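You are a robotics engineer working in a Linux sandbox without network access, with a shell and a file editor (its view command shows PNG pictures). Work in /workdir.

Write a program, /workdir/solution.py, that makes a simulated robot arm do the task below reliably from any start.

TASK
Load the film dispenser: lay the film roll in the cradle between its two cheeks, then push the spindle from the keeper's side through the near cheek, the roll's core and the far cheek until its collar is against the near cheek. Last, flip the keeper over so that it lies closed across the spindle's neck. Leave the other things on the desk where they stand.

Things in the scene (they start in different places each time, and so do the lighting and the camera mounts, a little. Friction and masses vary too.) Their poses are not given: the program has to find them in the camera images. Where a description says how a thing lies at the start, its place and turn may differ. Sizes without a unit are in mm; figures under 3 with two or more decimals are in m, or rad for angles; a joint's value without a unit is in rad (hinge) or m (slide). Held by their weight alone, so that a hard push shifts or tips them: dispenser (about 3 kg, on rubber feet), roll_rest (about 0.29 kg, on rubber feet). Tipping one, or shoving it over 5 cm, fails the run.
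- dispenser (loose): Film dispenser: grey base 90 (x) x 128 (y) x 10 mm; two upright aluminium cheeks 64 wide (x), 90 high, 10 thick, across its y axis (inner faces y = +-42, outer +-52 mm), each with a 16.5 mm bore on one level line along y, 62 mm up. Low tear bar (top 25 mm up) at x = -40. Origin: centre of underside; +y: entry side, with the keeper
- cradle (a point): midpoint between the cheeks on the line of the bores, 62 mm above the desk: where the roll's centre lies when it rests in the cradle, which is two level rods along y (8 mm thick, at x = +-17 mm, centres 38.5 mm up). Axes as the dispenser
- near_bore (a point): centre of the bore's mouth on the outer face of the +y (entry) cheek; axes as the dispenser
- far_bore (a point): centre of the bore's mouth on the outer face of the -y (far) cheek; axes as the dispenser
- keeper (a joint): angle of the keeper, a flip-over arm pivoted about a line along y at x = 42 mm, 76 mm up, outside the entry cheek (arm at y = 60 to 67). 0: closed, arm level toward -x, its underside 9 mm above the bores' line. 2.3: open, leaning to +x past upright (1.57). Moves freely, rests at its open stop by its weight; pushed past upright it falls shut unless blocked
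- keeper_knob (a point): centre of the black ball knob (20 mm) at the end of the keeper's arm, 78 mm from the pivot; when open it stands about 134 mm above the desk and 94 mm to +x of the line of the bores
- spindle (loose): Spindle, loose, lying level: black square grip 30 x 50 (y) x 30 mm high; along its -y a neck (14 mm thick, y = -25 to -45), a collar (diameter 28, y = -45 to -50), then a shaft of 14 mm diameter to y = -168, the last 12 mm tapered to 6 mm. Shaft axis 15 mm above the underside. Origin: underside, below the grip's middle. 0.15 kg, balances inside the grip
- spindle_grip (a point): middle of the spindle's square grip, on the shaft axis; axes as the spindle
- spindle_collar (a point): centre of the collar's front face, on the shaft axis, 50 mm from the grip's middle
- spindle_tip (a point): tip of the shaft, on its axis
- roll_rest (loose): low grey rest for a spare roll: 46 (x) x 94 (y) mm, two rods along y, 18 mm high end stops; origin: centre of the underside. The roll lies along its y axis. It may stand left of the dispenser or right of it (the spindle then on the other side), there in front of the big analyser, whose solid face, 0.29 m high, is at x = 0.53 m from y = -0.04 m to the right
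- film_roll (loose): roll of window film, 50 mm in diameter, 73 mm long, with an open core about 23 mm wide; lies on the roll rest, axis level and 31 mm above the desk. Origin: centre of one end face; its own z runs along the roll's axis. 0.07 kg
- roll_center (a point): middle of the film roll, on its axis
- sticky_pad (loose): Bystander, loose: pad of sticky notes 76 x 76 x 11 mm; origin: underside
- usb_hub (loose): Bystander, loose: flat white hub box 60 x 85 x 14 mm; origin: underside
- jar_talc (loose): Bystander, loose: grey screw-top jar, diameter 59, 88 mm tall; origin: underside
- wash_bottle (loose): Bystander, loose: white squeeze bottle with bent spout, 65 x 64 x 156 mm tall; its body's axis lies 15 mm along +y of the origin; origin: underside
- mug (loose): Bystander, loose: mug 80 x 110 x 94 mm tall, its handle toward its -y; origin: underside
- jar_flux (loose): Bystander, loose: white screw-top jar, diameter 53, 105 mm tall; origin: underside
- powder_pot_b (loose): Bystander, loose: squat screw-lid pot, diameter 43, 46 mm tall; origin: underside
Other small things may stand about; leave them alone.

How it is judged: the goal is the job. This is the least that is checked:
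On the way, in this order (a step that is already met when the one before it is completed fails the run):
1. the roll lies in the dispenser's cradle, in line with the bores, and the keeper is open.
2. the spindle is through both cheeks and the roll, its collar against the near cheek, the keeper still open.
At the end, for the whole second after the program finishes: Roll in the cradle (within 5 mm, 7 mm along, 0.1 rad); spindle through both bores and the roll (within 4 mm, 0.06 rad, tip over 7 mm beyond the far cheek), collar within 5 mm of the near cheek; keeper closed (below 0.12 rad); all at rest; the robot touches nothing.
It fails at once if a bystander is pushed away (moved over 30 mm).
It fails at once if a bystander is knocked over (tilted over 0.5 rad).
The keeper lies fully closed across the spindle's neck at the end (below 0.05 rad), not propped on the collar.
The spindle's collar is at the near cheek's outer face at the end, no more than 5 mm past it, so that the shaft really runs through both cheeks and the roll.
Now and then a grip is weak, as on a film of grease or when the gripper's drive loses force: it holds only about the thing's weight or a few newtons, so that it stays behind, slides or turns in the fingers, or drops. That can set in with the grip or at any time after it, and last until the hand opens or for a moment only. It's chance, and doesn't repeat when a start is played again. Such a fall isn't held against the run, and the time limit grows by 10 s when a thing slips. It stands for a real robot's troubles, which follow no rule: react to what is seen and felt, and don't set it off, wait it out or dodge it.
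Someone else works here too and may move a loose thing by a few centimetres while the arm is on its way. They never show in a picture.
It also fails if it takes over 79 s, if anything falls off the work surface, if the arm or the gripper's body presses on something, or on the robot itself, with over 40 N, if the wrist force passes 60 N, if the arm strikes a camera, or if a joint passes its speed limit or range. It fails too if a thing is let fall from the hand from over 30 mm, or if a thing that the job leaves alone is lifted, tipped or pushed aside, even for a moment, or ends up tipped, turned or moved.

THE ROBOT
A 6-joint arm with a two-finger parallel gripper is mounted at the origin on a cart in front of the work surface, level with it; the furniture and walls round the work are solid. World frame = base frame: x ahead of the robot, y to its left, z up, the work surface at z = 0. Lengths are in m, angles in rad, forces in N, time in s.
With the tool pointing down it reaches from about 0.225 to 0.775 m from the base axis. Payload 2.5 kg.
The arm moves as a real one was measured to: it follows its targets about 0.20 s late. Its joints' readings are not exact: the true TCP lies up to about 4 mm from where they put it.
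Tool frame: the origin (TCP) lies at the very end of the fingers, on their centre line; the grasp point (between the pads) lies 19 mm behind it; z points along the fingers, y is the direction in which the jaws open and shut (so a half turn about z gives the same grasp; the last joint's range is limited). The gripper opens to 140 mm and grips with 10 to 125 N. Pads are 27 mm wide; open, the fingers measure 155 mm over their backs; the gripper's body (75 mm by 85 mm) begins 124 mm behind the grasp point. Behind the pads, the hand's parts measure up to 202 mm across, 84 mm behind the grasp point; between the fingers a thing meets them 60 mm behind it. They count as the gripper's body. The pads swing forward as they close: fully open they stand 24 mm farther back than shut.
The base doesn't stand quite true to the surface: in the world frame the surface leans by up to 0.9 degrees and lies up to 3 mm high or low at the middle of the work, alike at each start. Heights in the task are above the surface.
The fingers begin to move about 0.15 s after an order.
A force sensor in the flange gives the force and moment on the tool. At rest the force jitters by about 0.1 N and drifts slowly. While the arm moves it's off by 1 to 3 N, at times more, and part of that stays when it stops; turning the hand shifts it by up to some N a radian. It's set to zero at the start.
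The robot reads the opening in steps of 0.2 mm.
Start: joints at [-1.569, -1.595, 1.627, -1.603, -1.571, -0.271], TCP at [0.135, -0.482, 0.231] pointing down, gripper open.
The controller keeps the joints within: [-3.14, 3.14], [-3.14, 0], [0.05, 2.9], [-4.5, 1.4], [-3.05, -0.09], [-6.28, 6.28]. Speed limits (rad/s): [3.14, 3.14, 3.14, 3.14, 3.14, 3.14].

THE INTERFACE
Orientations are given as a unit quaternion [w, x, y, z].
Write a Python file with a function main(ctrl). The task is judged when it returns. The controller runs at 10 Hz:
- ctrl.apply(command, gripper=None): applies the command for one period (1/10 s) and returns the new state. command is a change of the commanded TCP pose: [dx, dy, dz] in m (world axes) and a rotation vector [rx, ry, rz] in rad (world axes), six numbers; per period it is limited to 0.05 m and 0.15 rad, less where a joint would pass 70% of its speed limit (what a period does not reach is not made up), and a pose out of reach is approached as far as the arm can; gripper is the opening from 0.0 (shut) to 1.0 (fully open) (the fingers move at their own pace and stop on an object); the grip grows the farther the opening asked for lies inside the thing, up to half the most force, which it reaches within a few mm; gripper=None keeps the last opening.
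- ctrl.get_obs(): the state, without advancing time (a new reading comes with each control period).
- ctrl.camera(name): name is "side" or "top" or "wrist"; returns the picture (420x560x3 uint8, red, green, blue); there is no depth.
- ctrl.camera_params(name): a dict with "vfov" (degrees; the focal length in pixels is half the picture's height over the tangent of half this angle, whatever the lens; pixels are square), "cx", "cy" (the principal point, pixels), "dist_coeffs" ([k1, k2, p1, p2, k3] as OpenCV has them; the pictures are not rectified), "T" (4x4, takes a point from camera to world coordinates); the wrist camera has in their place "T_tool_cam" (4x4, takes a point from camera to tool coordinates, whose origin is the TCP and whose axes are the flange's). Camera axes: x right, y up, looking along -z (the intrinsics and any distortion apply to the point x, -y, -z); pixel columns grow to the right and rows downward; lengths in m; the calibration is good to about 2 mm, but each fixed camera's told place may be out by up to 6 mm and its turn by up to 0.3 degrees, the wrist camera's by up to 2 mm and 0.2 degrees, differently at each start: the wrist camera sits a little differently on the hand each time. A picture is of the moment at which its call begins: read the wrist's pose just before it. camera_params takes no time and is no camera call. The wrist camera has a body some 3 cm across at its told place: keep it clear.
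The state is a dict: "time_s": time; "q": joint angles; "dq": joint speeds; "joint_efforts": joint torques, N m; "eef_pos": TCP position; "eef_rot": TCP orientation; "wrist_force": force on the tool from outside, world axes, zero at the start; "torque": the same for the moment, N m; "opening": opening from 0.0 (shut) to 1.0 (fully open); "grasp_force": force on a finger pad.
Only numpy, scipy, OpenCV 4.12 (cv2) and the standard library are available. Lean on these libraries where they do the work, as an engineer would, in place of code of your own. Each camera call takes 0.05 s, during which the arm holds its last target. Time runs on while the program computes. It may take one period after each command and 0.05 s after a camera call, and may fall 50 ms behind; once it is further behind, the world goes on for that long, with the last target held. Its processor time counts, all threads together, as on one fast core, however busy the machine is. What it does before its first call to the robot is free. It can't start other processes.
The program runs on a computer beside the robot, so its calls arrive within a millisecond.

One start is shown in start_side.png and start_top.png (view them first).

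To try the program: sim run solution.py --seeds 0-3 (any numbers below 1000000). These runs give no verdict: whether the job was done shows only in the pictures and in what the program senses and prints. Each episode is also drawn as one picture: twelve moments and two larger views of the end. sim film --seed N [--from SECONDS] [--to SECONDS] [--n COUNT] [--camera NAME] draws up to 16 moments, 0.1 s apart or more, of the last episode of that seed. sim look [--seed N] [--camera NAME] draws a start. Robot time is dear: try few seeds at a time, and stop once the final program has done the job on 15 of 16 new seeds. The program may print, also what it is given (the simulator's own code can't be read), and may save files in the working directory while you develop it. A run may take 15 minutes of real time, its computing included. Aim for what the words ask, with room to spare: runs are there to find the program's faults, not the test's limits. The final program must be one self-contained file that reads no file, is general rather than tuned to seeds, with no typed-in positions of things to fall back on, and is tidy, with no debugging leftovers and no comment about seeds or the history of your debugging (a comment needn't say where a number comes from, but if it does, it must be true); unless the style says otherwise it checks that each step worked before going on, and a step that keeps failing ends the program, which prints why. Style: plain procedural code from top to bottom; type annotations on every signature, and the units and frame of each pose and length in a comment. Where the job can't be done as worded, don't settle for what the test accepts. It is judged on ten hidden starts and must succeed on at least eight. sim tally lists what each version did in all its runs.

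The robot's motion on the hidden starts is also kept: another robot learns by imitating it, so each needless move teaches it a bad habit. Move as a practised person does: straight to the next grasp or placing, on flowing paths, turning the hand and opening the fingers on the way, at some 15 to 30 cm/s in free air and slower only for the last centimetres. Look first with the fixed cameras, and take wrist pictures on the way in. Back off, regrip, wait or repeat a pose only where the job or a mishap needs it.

View /workdir/start_side.png

View /workdir/start_top.png

```bash
cd /workdir; ls -la; sim --help; sim run --help; sim look --help; sim film --help; nproc; python3 -c "import sys,cv2,scipy,numpy;print(sys.version,cv2.__version__,scipy.__version__,numpy.__version__)"
```

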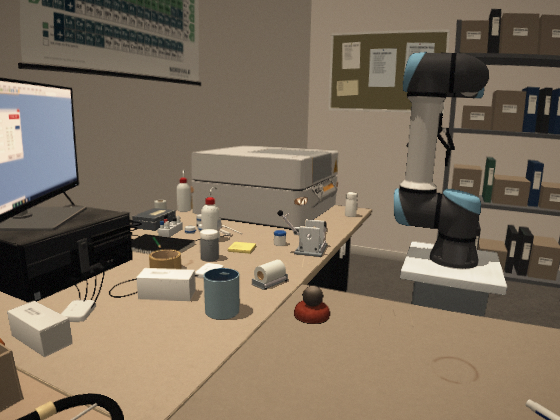

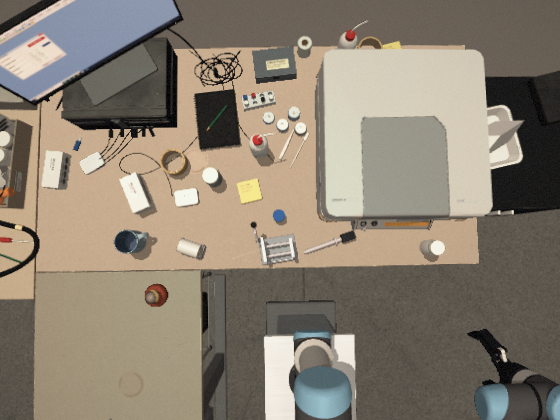

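```text
total 720
drwxr-xr-x  3 agent agent   4096 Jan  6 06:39 .
drwxr-xr-x 23 root  root    4096 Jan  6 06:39 ..
drwxr-xr-x  2 agent agent   4096 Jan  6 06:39 pics
-rw-r--r--  1 agent agent 352531 Jan  1  1970 start_side.png
-rw-r--r--  1 agent agent 368288 Jan  1  1970 start_top.png
usage: sim [-h] {run,look,film,tally} ...

positional arguments:
  {run,look,film,tally}

options:
  -h, --help            show this help message and exit
usage: sim run [-h] [--seeds SEEDS] [--film] program

positional arguments:
  program

options:
  -h, --help     show this help message and exit
  --seeds SEEDS
  --film
usage: sim look [-h] [--seed SEED] [--camera CAMERA]

options:
  -h, --help       show this help message and exit
  --seed SEED
  --camera CAMERA
usage: sim film [-h] [--seed SEED] [--from START] [--to STOP] [--n N]
                [--camera CAMERA]

options:
  -h, --help       show this help message and exit
  --seed SEED
  --from START
  --to STOP
  --n N
  --camera CAMERA
4
3.13.15 (main, Aug  5 2026, 12:25:43) [GCC 15.3.0] 4.12.0 1.16.1 2.3.5
```

```bash
cd /workdir; for s in 0 1 2 3; do sim look --seed $s --camera top; done; sim look --seed 0 --camera wrist; sim look --seed 0; ls pics; sim tally
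```

```bash
cd /workdir; mkdir -p dev data; cat > dev/p0.py <<'E'
import numpy as np, cv2, pickle, time, os
def main(ctrl):
    np.set_printoptions(precision=4, suppress=True)
    o=ctrl.get_obs(); print(o)
    d={}
    for n in ['side','top','wrist']:
        d[n]=(ctrl.camera(n),ctrl.camera_params(n)); print(n,d[n][1])
    d['obs']=o
    k=len(os.listdir('/workdir/data'))
    pickle.dump(d,open('/workdir/data/s%d.pkl'%k,'wb'))
E
sim run dev/p0.py --seeds 0; ls data pics
```

```text
picture: /workdir/pics/look_1.png
picture: /workdir/pics/look_2.png
picture: /workdir/pics/look_3.png
picture: /workdir/pics/look_4.png
picture: /workdir/pics/look_5.png
picture: /workdir/pics/look_6.png
look_1.png
look_2.png
look_3.png
look_4.png
look_5.png
look_6.png
no runs yet
```

```text
seed 0: ran (1.45 s)
  peaks (forces smoothed over 0.04 s; joint_speed as a share of its limit): {'wrist_N': 0.02, 'joint_speed': 0.0}
  printed:
    {'time_s': 0.0, 'q': array([-1.5693, -1.5945,  1.6272, -1.6035, -1.5708, -0.2714]), 'dq': array([-0.0001, -0.0004, -0.0012,  0.0002, -0.0013, -0.    ]), 'joint_efforts': array([ -0.224 , -22.6854, -23.6993,  -2.6337,  -0.0245,   0.0017]), 'eef_pos': array([ 0.1347, -0.4815,  0.2312]), 'eef_rot': array([-0.    ,  0.7967, -0.6044, -0.    ]), 'wrist_force': array([0., 0., 0.]), 'torque': array([-0.    , -0.0007,  0.0004]), 'grasp_force': 0.0, 'opening': 1.0006857142857142}
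    side {'vfov': 55.5526949051506, 'cx': 276.53169410106005, 'cy': 211.71862917138932, 'dist_coeffs': array([-0.1191,  0.    ,  0.    ,  0.    ,  0.    ]), 'T': array([[-0.9165,  0.0732, -0.3932,  0.043 ],
           [-0.3993, -0.225 ,  0.8888,  1.3072],
           [-0.0234,  0.9716,  0.2354,  0.4298],
           [ 0.    ,  0.    ,  0.    ,  1.    ]])}
    top {'vfov': 55.78358009482605, 'cx': 283.3422994104331, 'cy': 208.91839469274078, 'dist_coeffs': array([-0.0393,  0.    ,  0.    ,  0.    ,  0.    ]), 'T': array([[ 0.0027,  0.9958, -0.0915,  0.489 ],
           [-1.    ,  0.0026, -0.0006,  0.0971],
           [-0.0003,  0.0915,  0.9958,  1.4141],
           [ 0.    ,  0.    ,  0.    ,  1.    ]])}
    wrist {'vfov': 65.5158547734103, 'cx': 280.9197579708262, 'cy': 212.58858303291547, 'dist_coeffs': array([-0.0733,  0.    ,  0.    ,  0.    ,  0.    ]), 'T_tool_cam': array([[ 0.    ,  0.9788,  0.2046,  0.0684],
           [ 1.    , -0.0001,  0.0003, -0.0157],
           [ 0.0003,  0.2046, -0.9788, -0.2239],
           [ 0.    ,  0.    ,  0.    ,  1.    ]])}
1 run
data:
s0.pkl

pics:
look_1.png
look_2.png
look_3.png
look_4.png
look_5.png
look_6.png
```

```bash
cd /workdir; python3 -c "
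import cv2,numpy as np
ims=[cv2.imread('pics/look_%d.png'%i) for i in range(1,7)]
print([i.shape for i in ims])
c=[cv2.resize(i[130:300,110:460],None,fx=2.5,fy=2.5,interpolation=cv2.INTER_CUBIC) for i in ims[:4]]
cv2.imwrite('pics/a.png',np.vstack([np.hstack(c[:2]),np.hstack(c[2:])]))
"
```

View /workdir/pics/a.png

View /workdir/pics/look_5.png

View /workdir/pics/look_6.png

```text
[(420, 560, 3), (420, 560, 3), (420, 560, 3), (420, 560, 3), (420, 560, 3), (420, 560, 3)]
```

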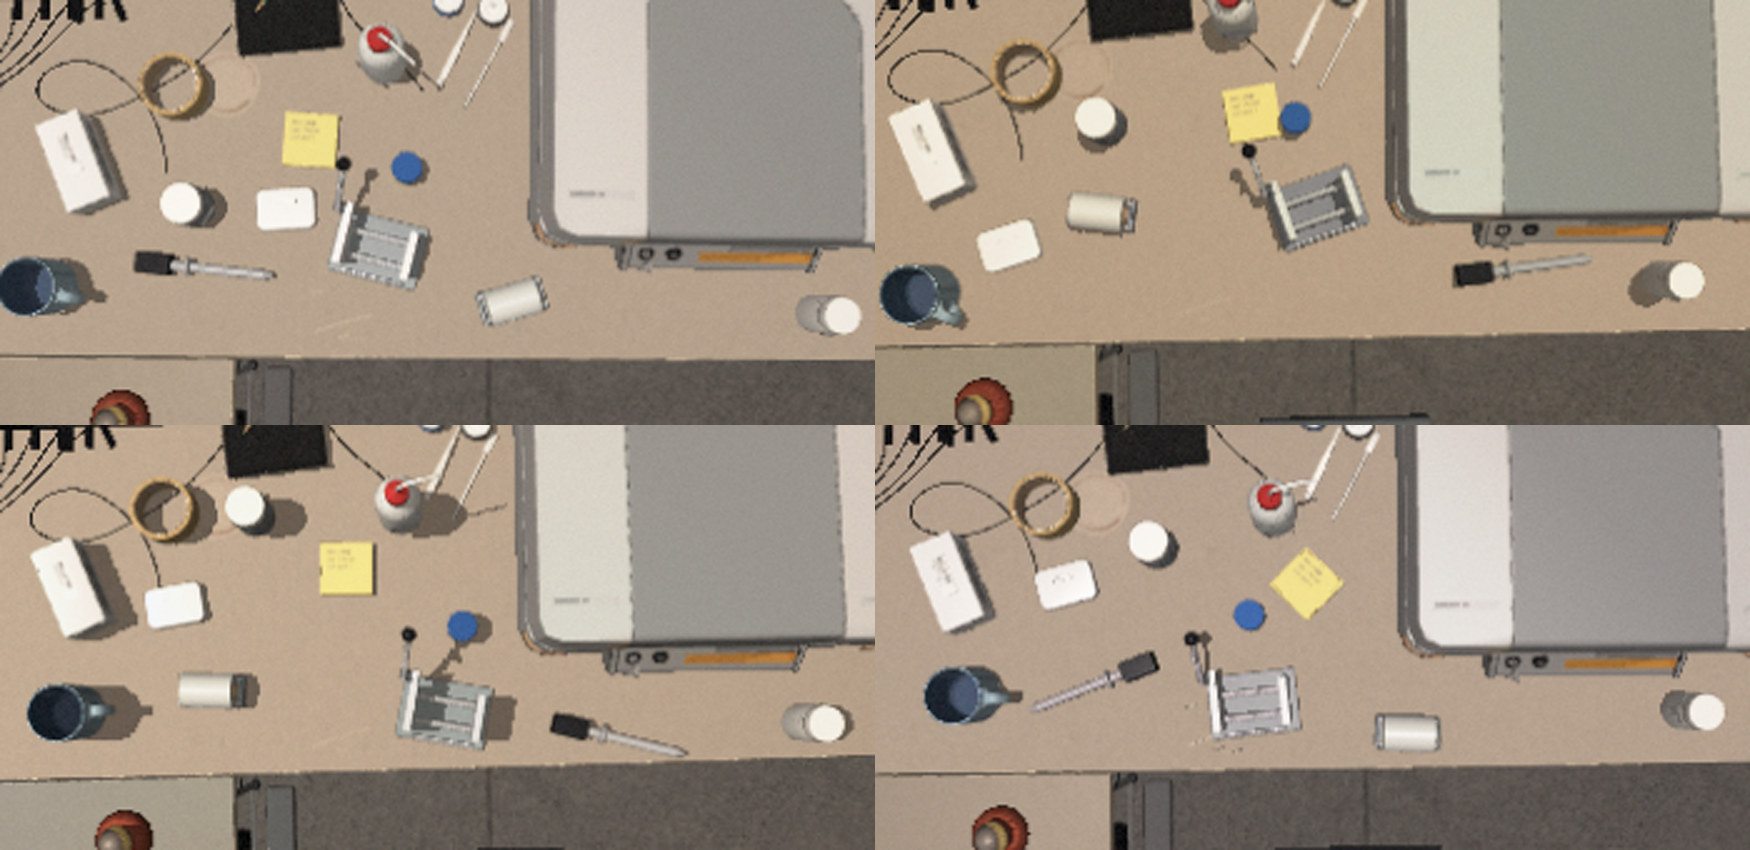

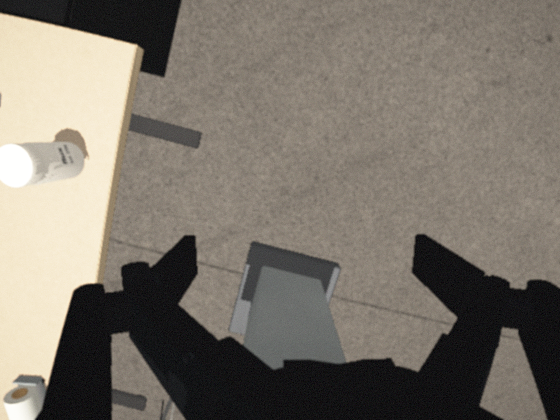

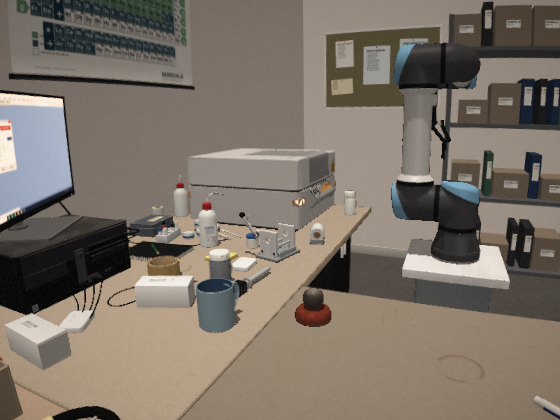

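```bash
cd /workdir; mkdir -p looks; time for s in $(seq 4 27); do f=$(sim look --seed $s --camera top | awk '{print $2}'); mv $f looks/top_$s.png; done; for s in 0 1 2 3; do cp pics/look_$((s+1)).png looks/top_$s.png; done
python3 -c "
import cv2,numpy as np
ims=[cv2.imread('looks/top_%d.png'%i) for i in range(4,28)]
c=[cv2.resize(i[150:285,110:450],None,fx=1.45,fy=1.45,interpolation=cv2.INTER_CUBIC) for i in ims]
cv2.imwrite('pics/a.png',np.vstack([np.hstack(c[4*k:4*k+4]) for k in range(6)]))
"; sim tally
```

View /workdir/pics/a.png

```text
version 1, dev/p0.py: 1 runs, on seeds 0; peak wrist force 0 N, highest fall 0 mm, largest shift of a thing to be left alone 0 mm
The program as it stands hasn't run.

real	1m39.736s
user	0m0.785s
sys	0m0.309s
```

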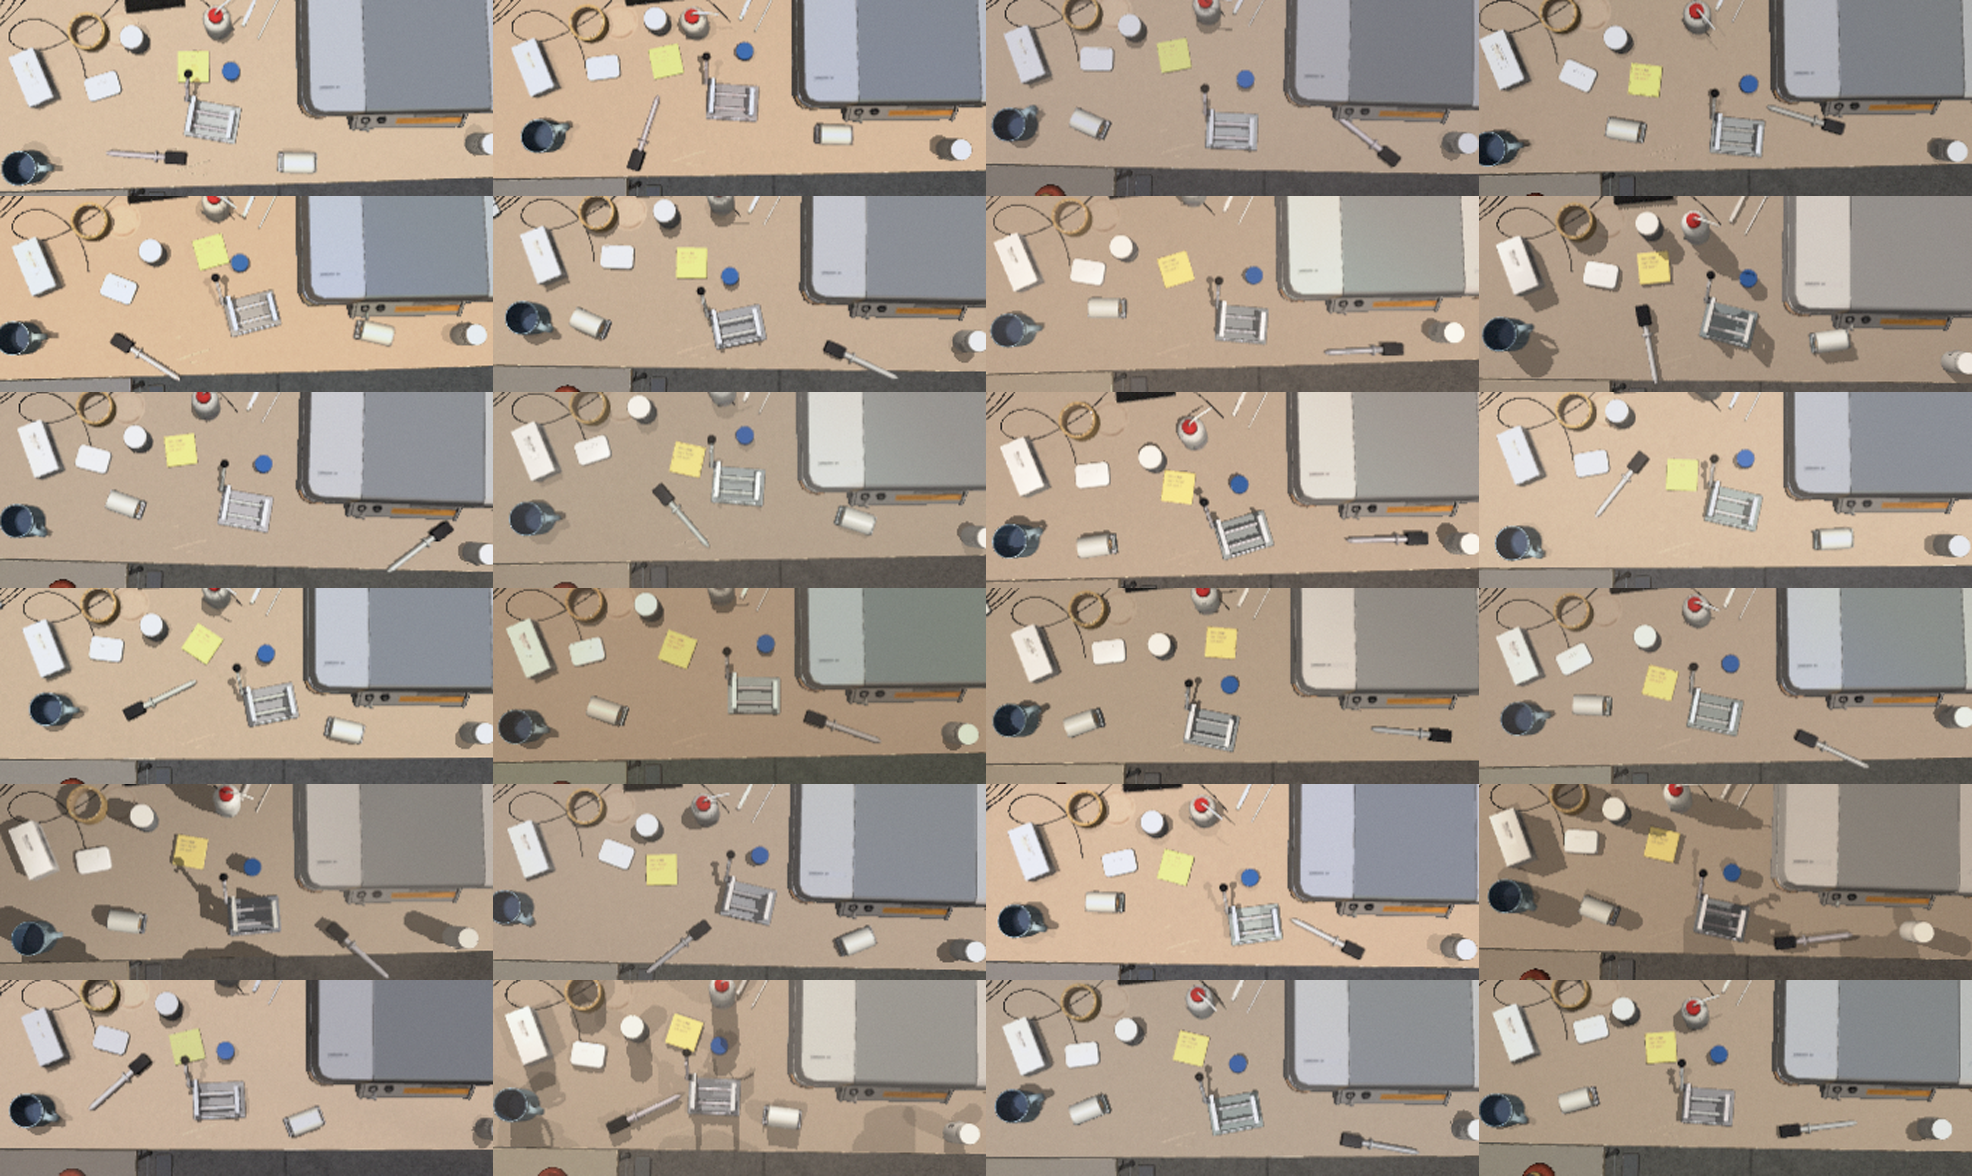

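```bash
cd /workdir; cat > dev/rect.py <<'E'
import pickle,cv2,numpy as np
d=pickle.load(open('data/s0.pkl','rb')); im,p=d['top']
def proj(P):
    T=p['T']; c=(P-T[:3,3])@T[:3,:3]; x=c[...,0]/-c[...,2]; y=c[...,1]/c[...,2]
    f=210/np.tan(np.radians(p['vfov']/2)); s=1+p['dist_coeffs'][0]*(x*x+y*y)
    return np.stack([p['cx']+f*x*s,p['cy']+f*y*s],-1)
X,Y=np.meshgrid(np.arange(.8,.25,-.0007),np.arange(.7,-.5,-.0007),indexing='ij')
uv=proj(np.stack([X,Y,X*0+.03],-1)).astype('f4')
o=cv2.remap(im,uv[...,0],uv[...,1],cv2.INTER_CUBIC)[...,::-1].copy()
for x in np.arange(.3,.8,.1): r=int((.8-x)/.0007); cv2.line(o,(0,r),(2000,r),(0,255,0)); cv2.putText(o,'%.1f'%x,(0,r),0,.6,(0,0,255),2)
for y in np.arange(-.4,.7,.1): c=int((.7-y)/.0007); cv2.line(o,(c,0),(c,2000),(0,255,0)); cv2.putText(o,'%.1f'%y,(c,20),0,.6,(0,0,255),2)
cv2.imwrite('pics/a.png',o)
E
python3 dev/rect.py
```

View /workdir/pics/a.png

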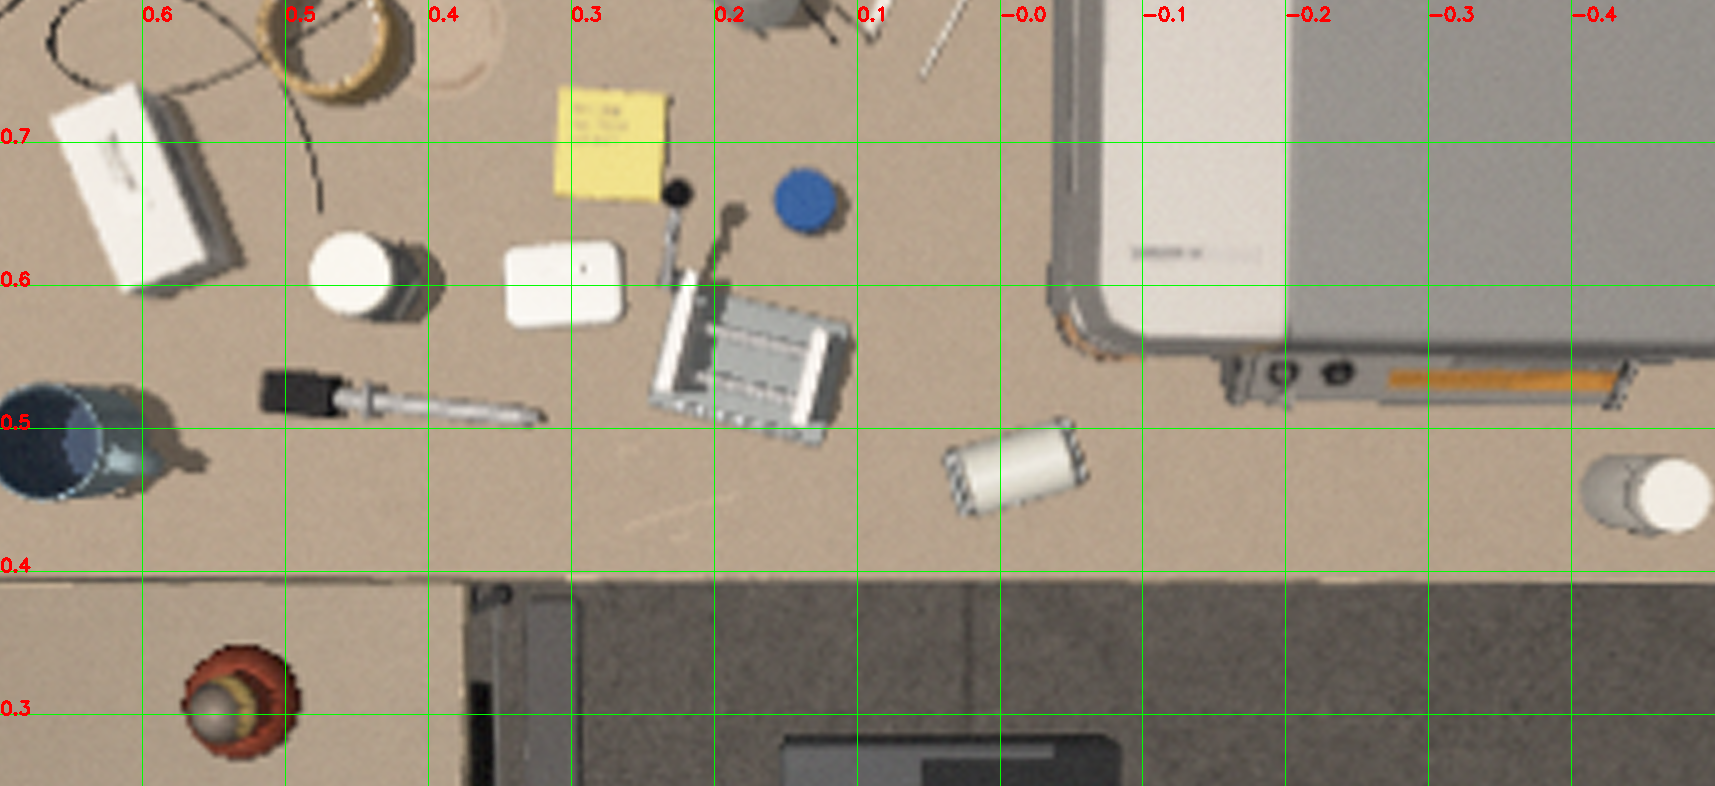

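```bash
cd /workdir; cat > dev/p1.py <<'E'
import numpy as np, cv2, pickle
from scipy.spatial.transform import Rotation as Ro
def Rt(psi,tilt=0):
    c,s=np.cos(psi),np.sin(psi)
    return Ro.from_matrix([[c,s,0],[s,-c,0],[0,0,-1]])*Ro.from_rotvec([0,tilt,0])
def main(ctrl):
    o=ctrl.get_obs(); log=[]; pics=[]
    S={'p':o['eef_pos'].copy(),'R':Ro.from_quat(o['eef_rot'],scalar_first=True)}
    def shot(n,tag):
        o=ctrl.get_obs(); pics.append((tag,n,o,ctrl.camera(n)))
    def go(p,R,T,g=None,tag=None,hold=0):
        p=np.array(p);p0=S['p'].copy();R0=S['R'];rv=(R*R0.inv()).as_rotvec();n=int(T*10)
        for i in list(range(1,n+1))+[n]*hold:
            s=i/n;s=s*s*(3-2*s);pn=p0+(p-p0)*s;Rn=Ro.from_rotvec(rv*s)*R0
            o=ctrl.apply(np.r_[pn-S['p'],(Rn*S['R'].inv()).as_rotvec()],g);S['p']=pn;S['R']=Rn
            log.append((pn,Rn.as_quat(),g,o))
            if tag and i%3==0 and i<n: shot('wrist',tag+'_mv')
        if tag: shot('wrist',tag)
    shot('top','start');shot('side','start')
    h=-np.pi/2
    go([.38,-.2,.22],Rt(h),2,.55)
    go([.46,-.01,.15],Rt(h+.27),1.5,.55,'roll_hi',5)
    go([.472,-.01,.07],Rt(h+.27),1,.55,'roll_lo',5); shot('side','g55')
    go([.472,-.01,.17],Rt(h+.27),.8)
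    go([.548,.175,.17],Rt(h-.25),1.5,.55,'disp_hi',5)
    go([.548,.175,.10],Rt(h-.25),1,.45,'disp_lo',5)
    go([.548,.175,.18],Rt(h-.25),.8)
    go([.58,.30,.18],Rt(h-.25),1,.45,'disp_b',5)
    go([.59,.345,.06],Rt(h-.25),1.2,.2,'disp_c',5)
    go([.59,.345,.12],Rt(h-.25,.45),1.2,.2,'disp_d',5)
    go([.524,.49,.16],Rt(h-.09),1.5,.42,'sp_hi',5);shot('side','g42')
    go([.524,.49,.06],Rt(h-.09),1,.42,'sp_lo',5)
    go([.524,.49,.008],Rt(h-.09),1,.42,'sp_g',4)
    go([.524,.49,.008],Rt(h-.09),1.2,.1,'sp_c',0)
    go([.524,.49,.06],Rt(h-.09),.8,.1,'sp_up',6)
    go([.597,.375,.06],Rt(h-.25),1.3,.1,'sp_pre',6);shot('side','g21');shot('top','g21')
    go([.524,.49,.06],Rt(h-.09),1.3,.1)
    go([.524,.49,.009],Rt(h-.09),.8,.1,None,4)
    go([.524,.49,.009],Rt(h-.09),.8,.42)
    go([.50,.49,.2],Rt(h),1,0,'shut',8);shot('side','g0')
    go([.50,.49,.2],Rt(h),1.5,1,'open',0);shot('side','g100')
    pickle.dump(dict(log=log,pics=pics,par={n:ctrl.camera_params(n) for n in ['top','side','wrist']}),open('/workdir/data/survey0.pkl','wb'))
E
time sim run dev/p1.py --seeds 0
python3 -c "
import pickle,cv2,numpy as np
d=pickle.load(open('data/survey0.pkl','rb'))
ims=[]
for t,n,o,im in d['pics']:
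    if n=='wrist' and not t.endswith('mv'):
        i=im[...,::-1].copy(); cv2.putText(i,t,(5,20),0,.7,(0,0,255),2); ims.append(i)
print(len(ims))
cv2.imwrite('pics/a.png',np.vstack([np.hstack(ims[3*k:3*k+3]) for k in range(3)]))
cv2.imwrite('pics/b.png',np.vstack([np.hstack(ims[3*k:3*k+3]) for k in range(3,5)]))
"
```

View /workdir/pics/a.png

View /workdir/pics/b.png

```text
seed 0: ran (36.46 s, 0.06 s of it while the program computed)
  peaks (forces smoothed over 0.04 s; joint_speed as a share of its limit): {'wrist_N': 7.11, 'joint_speed': 0.27}
seed 0 drawn, picture: /workdir/pics/film_2_0.png
1 run
15

real	1m10.273s
user	0m0.036s
sys	0m0.004s
```

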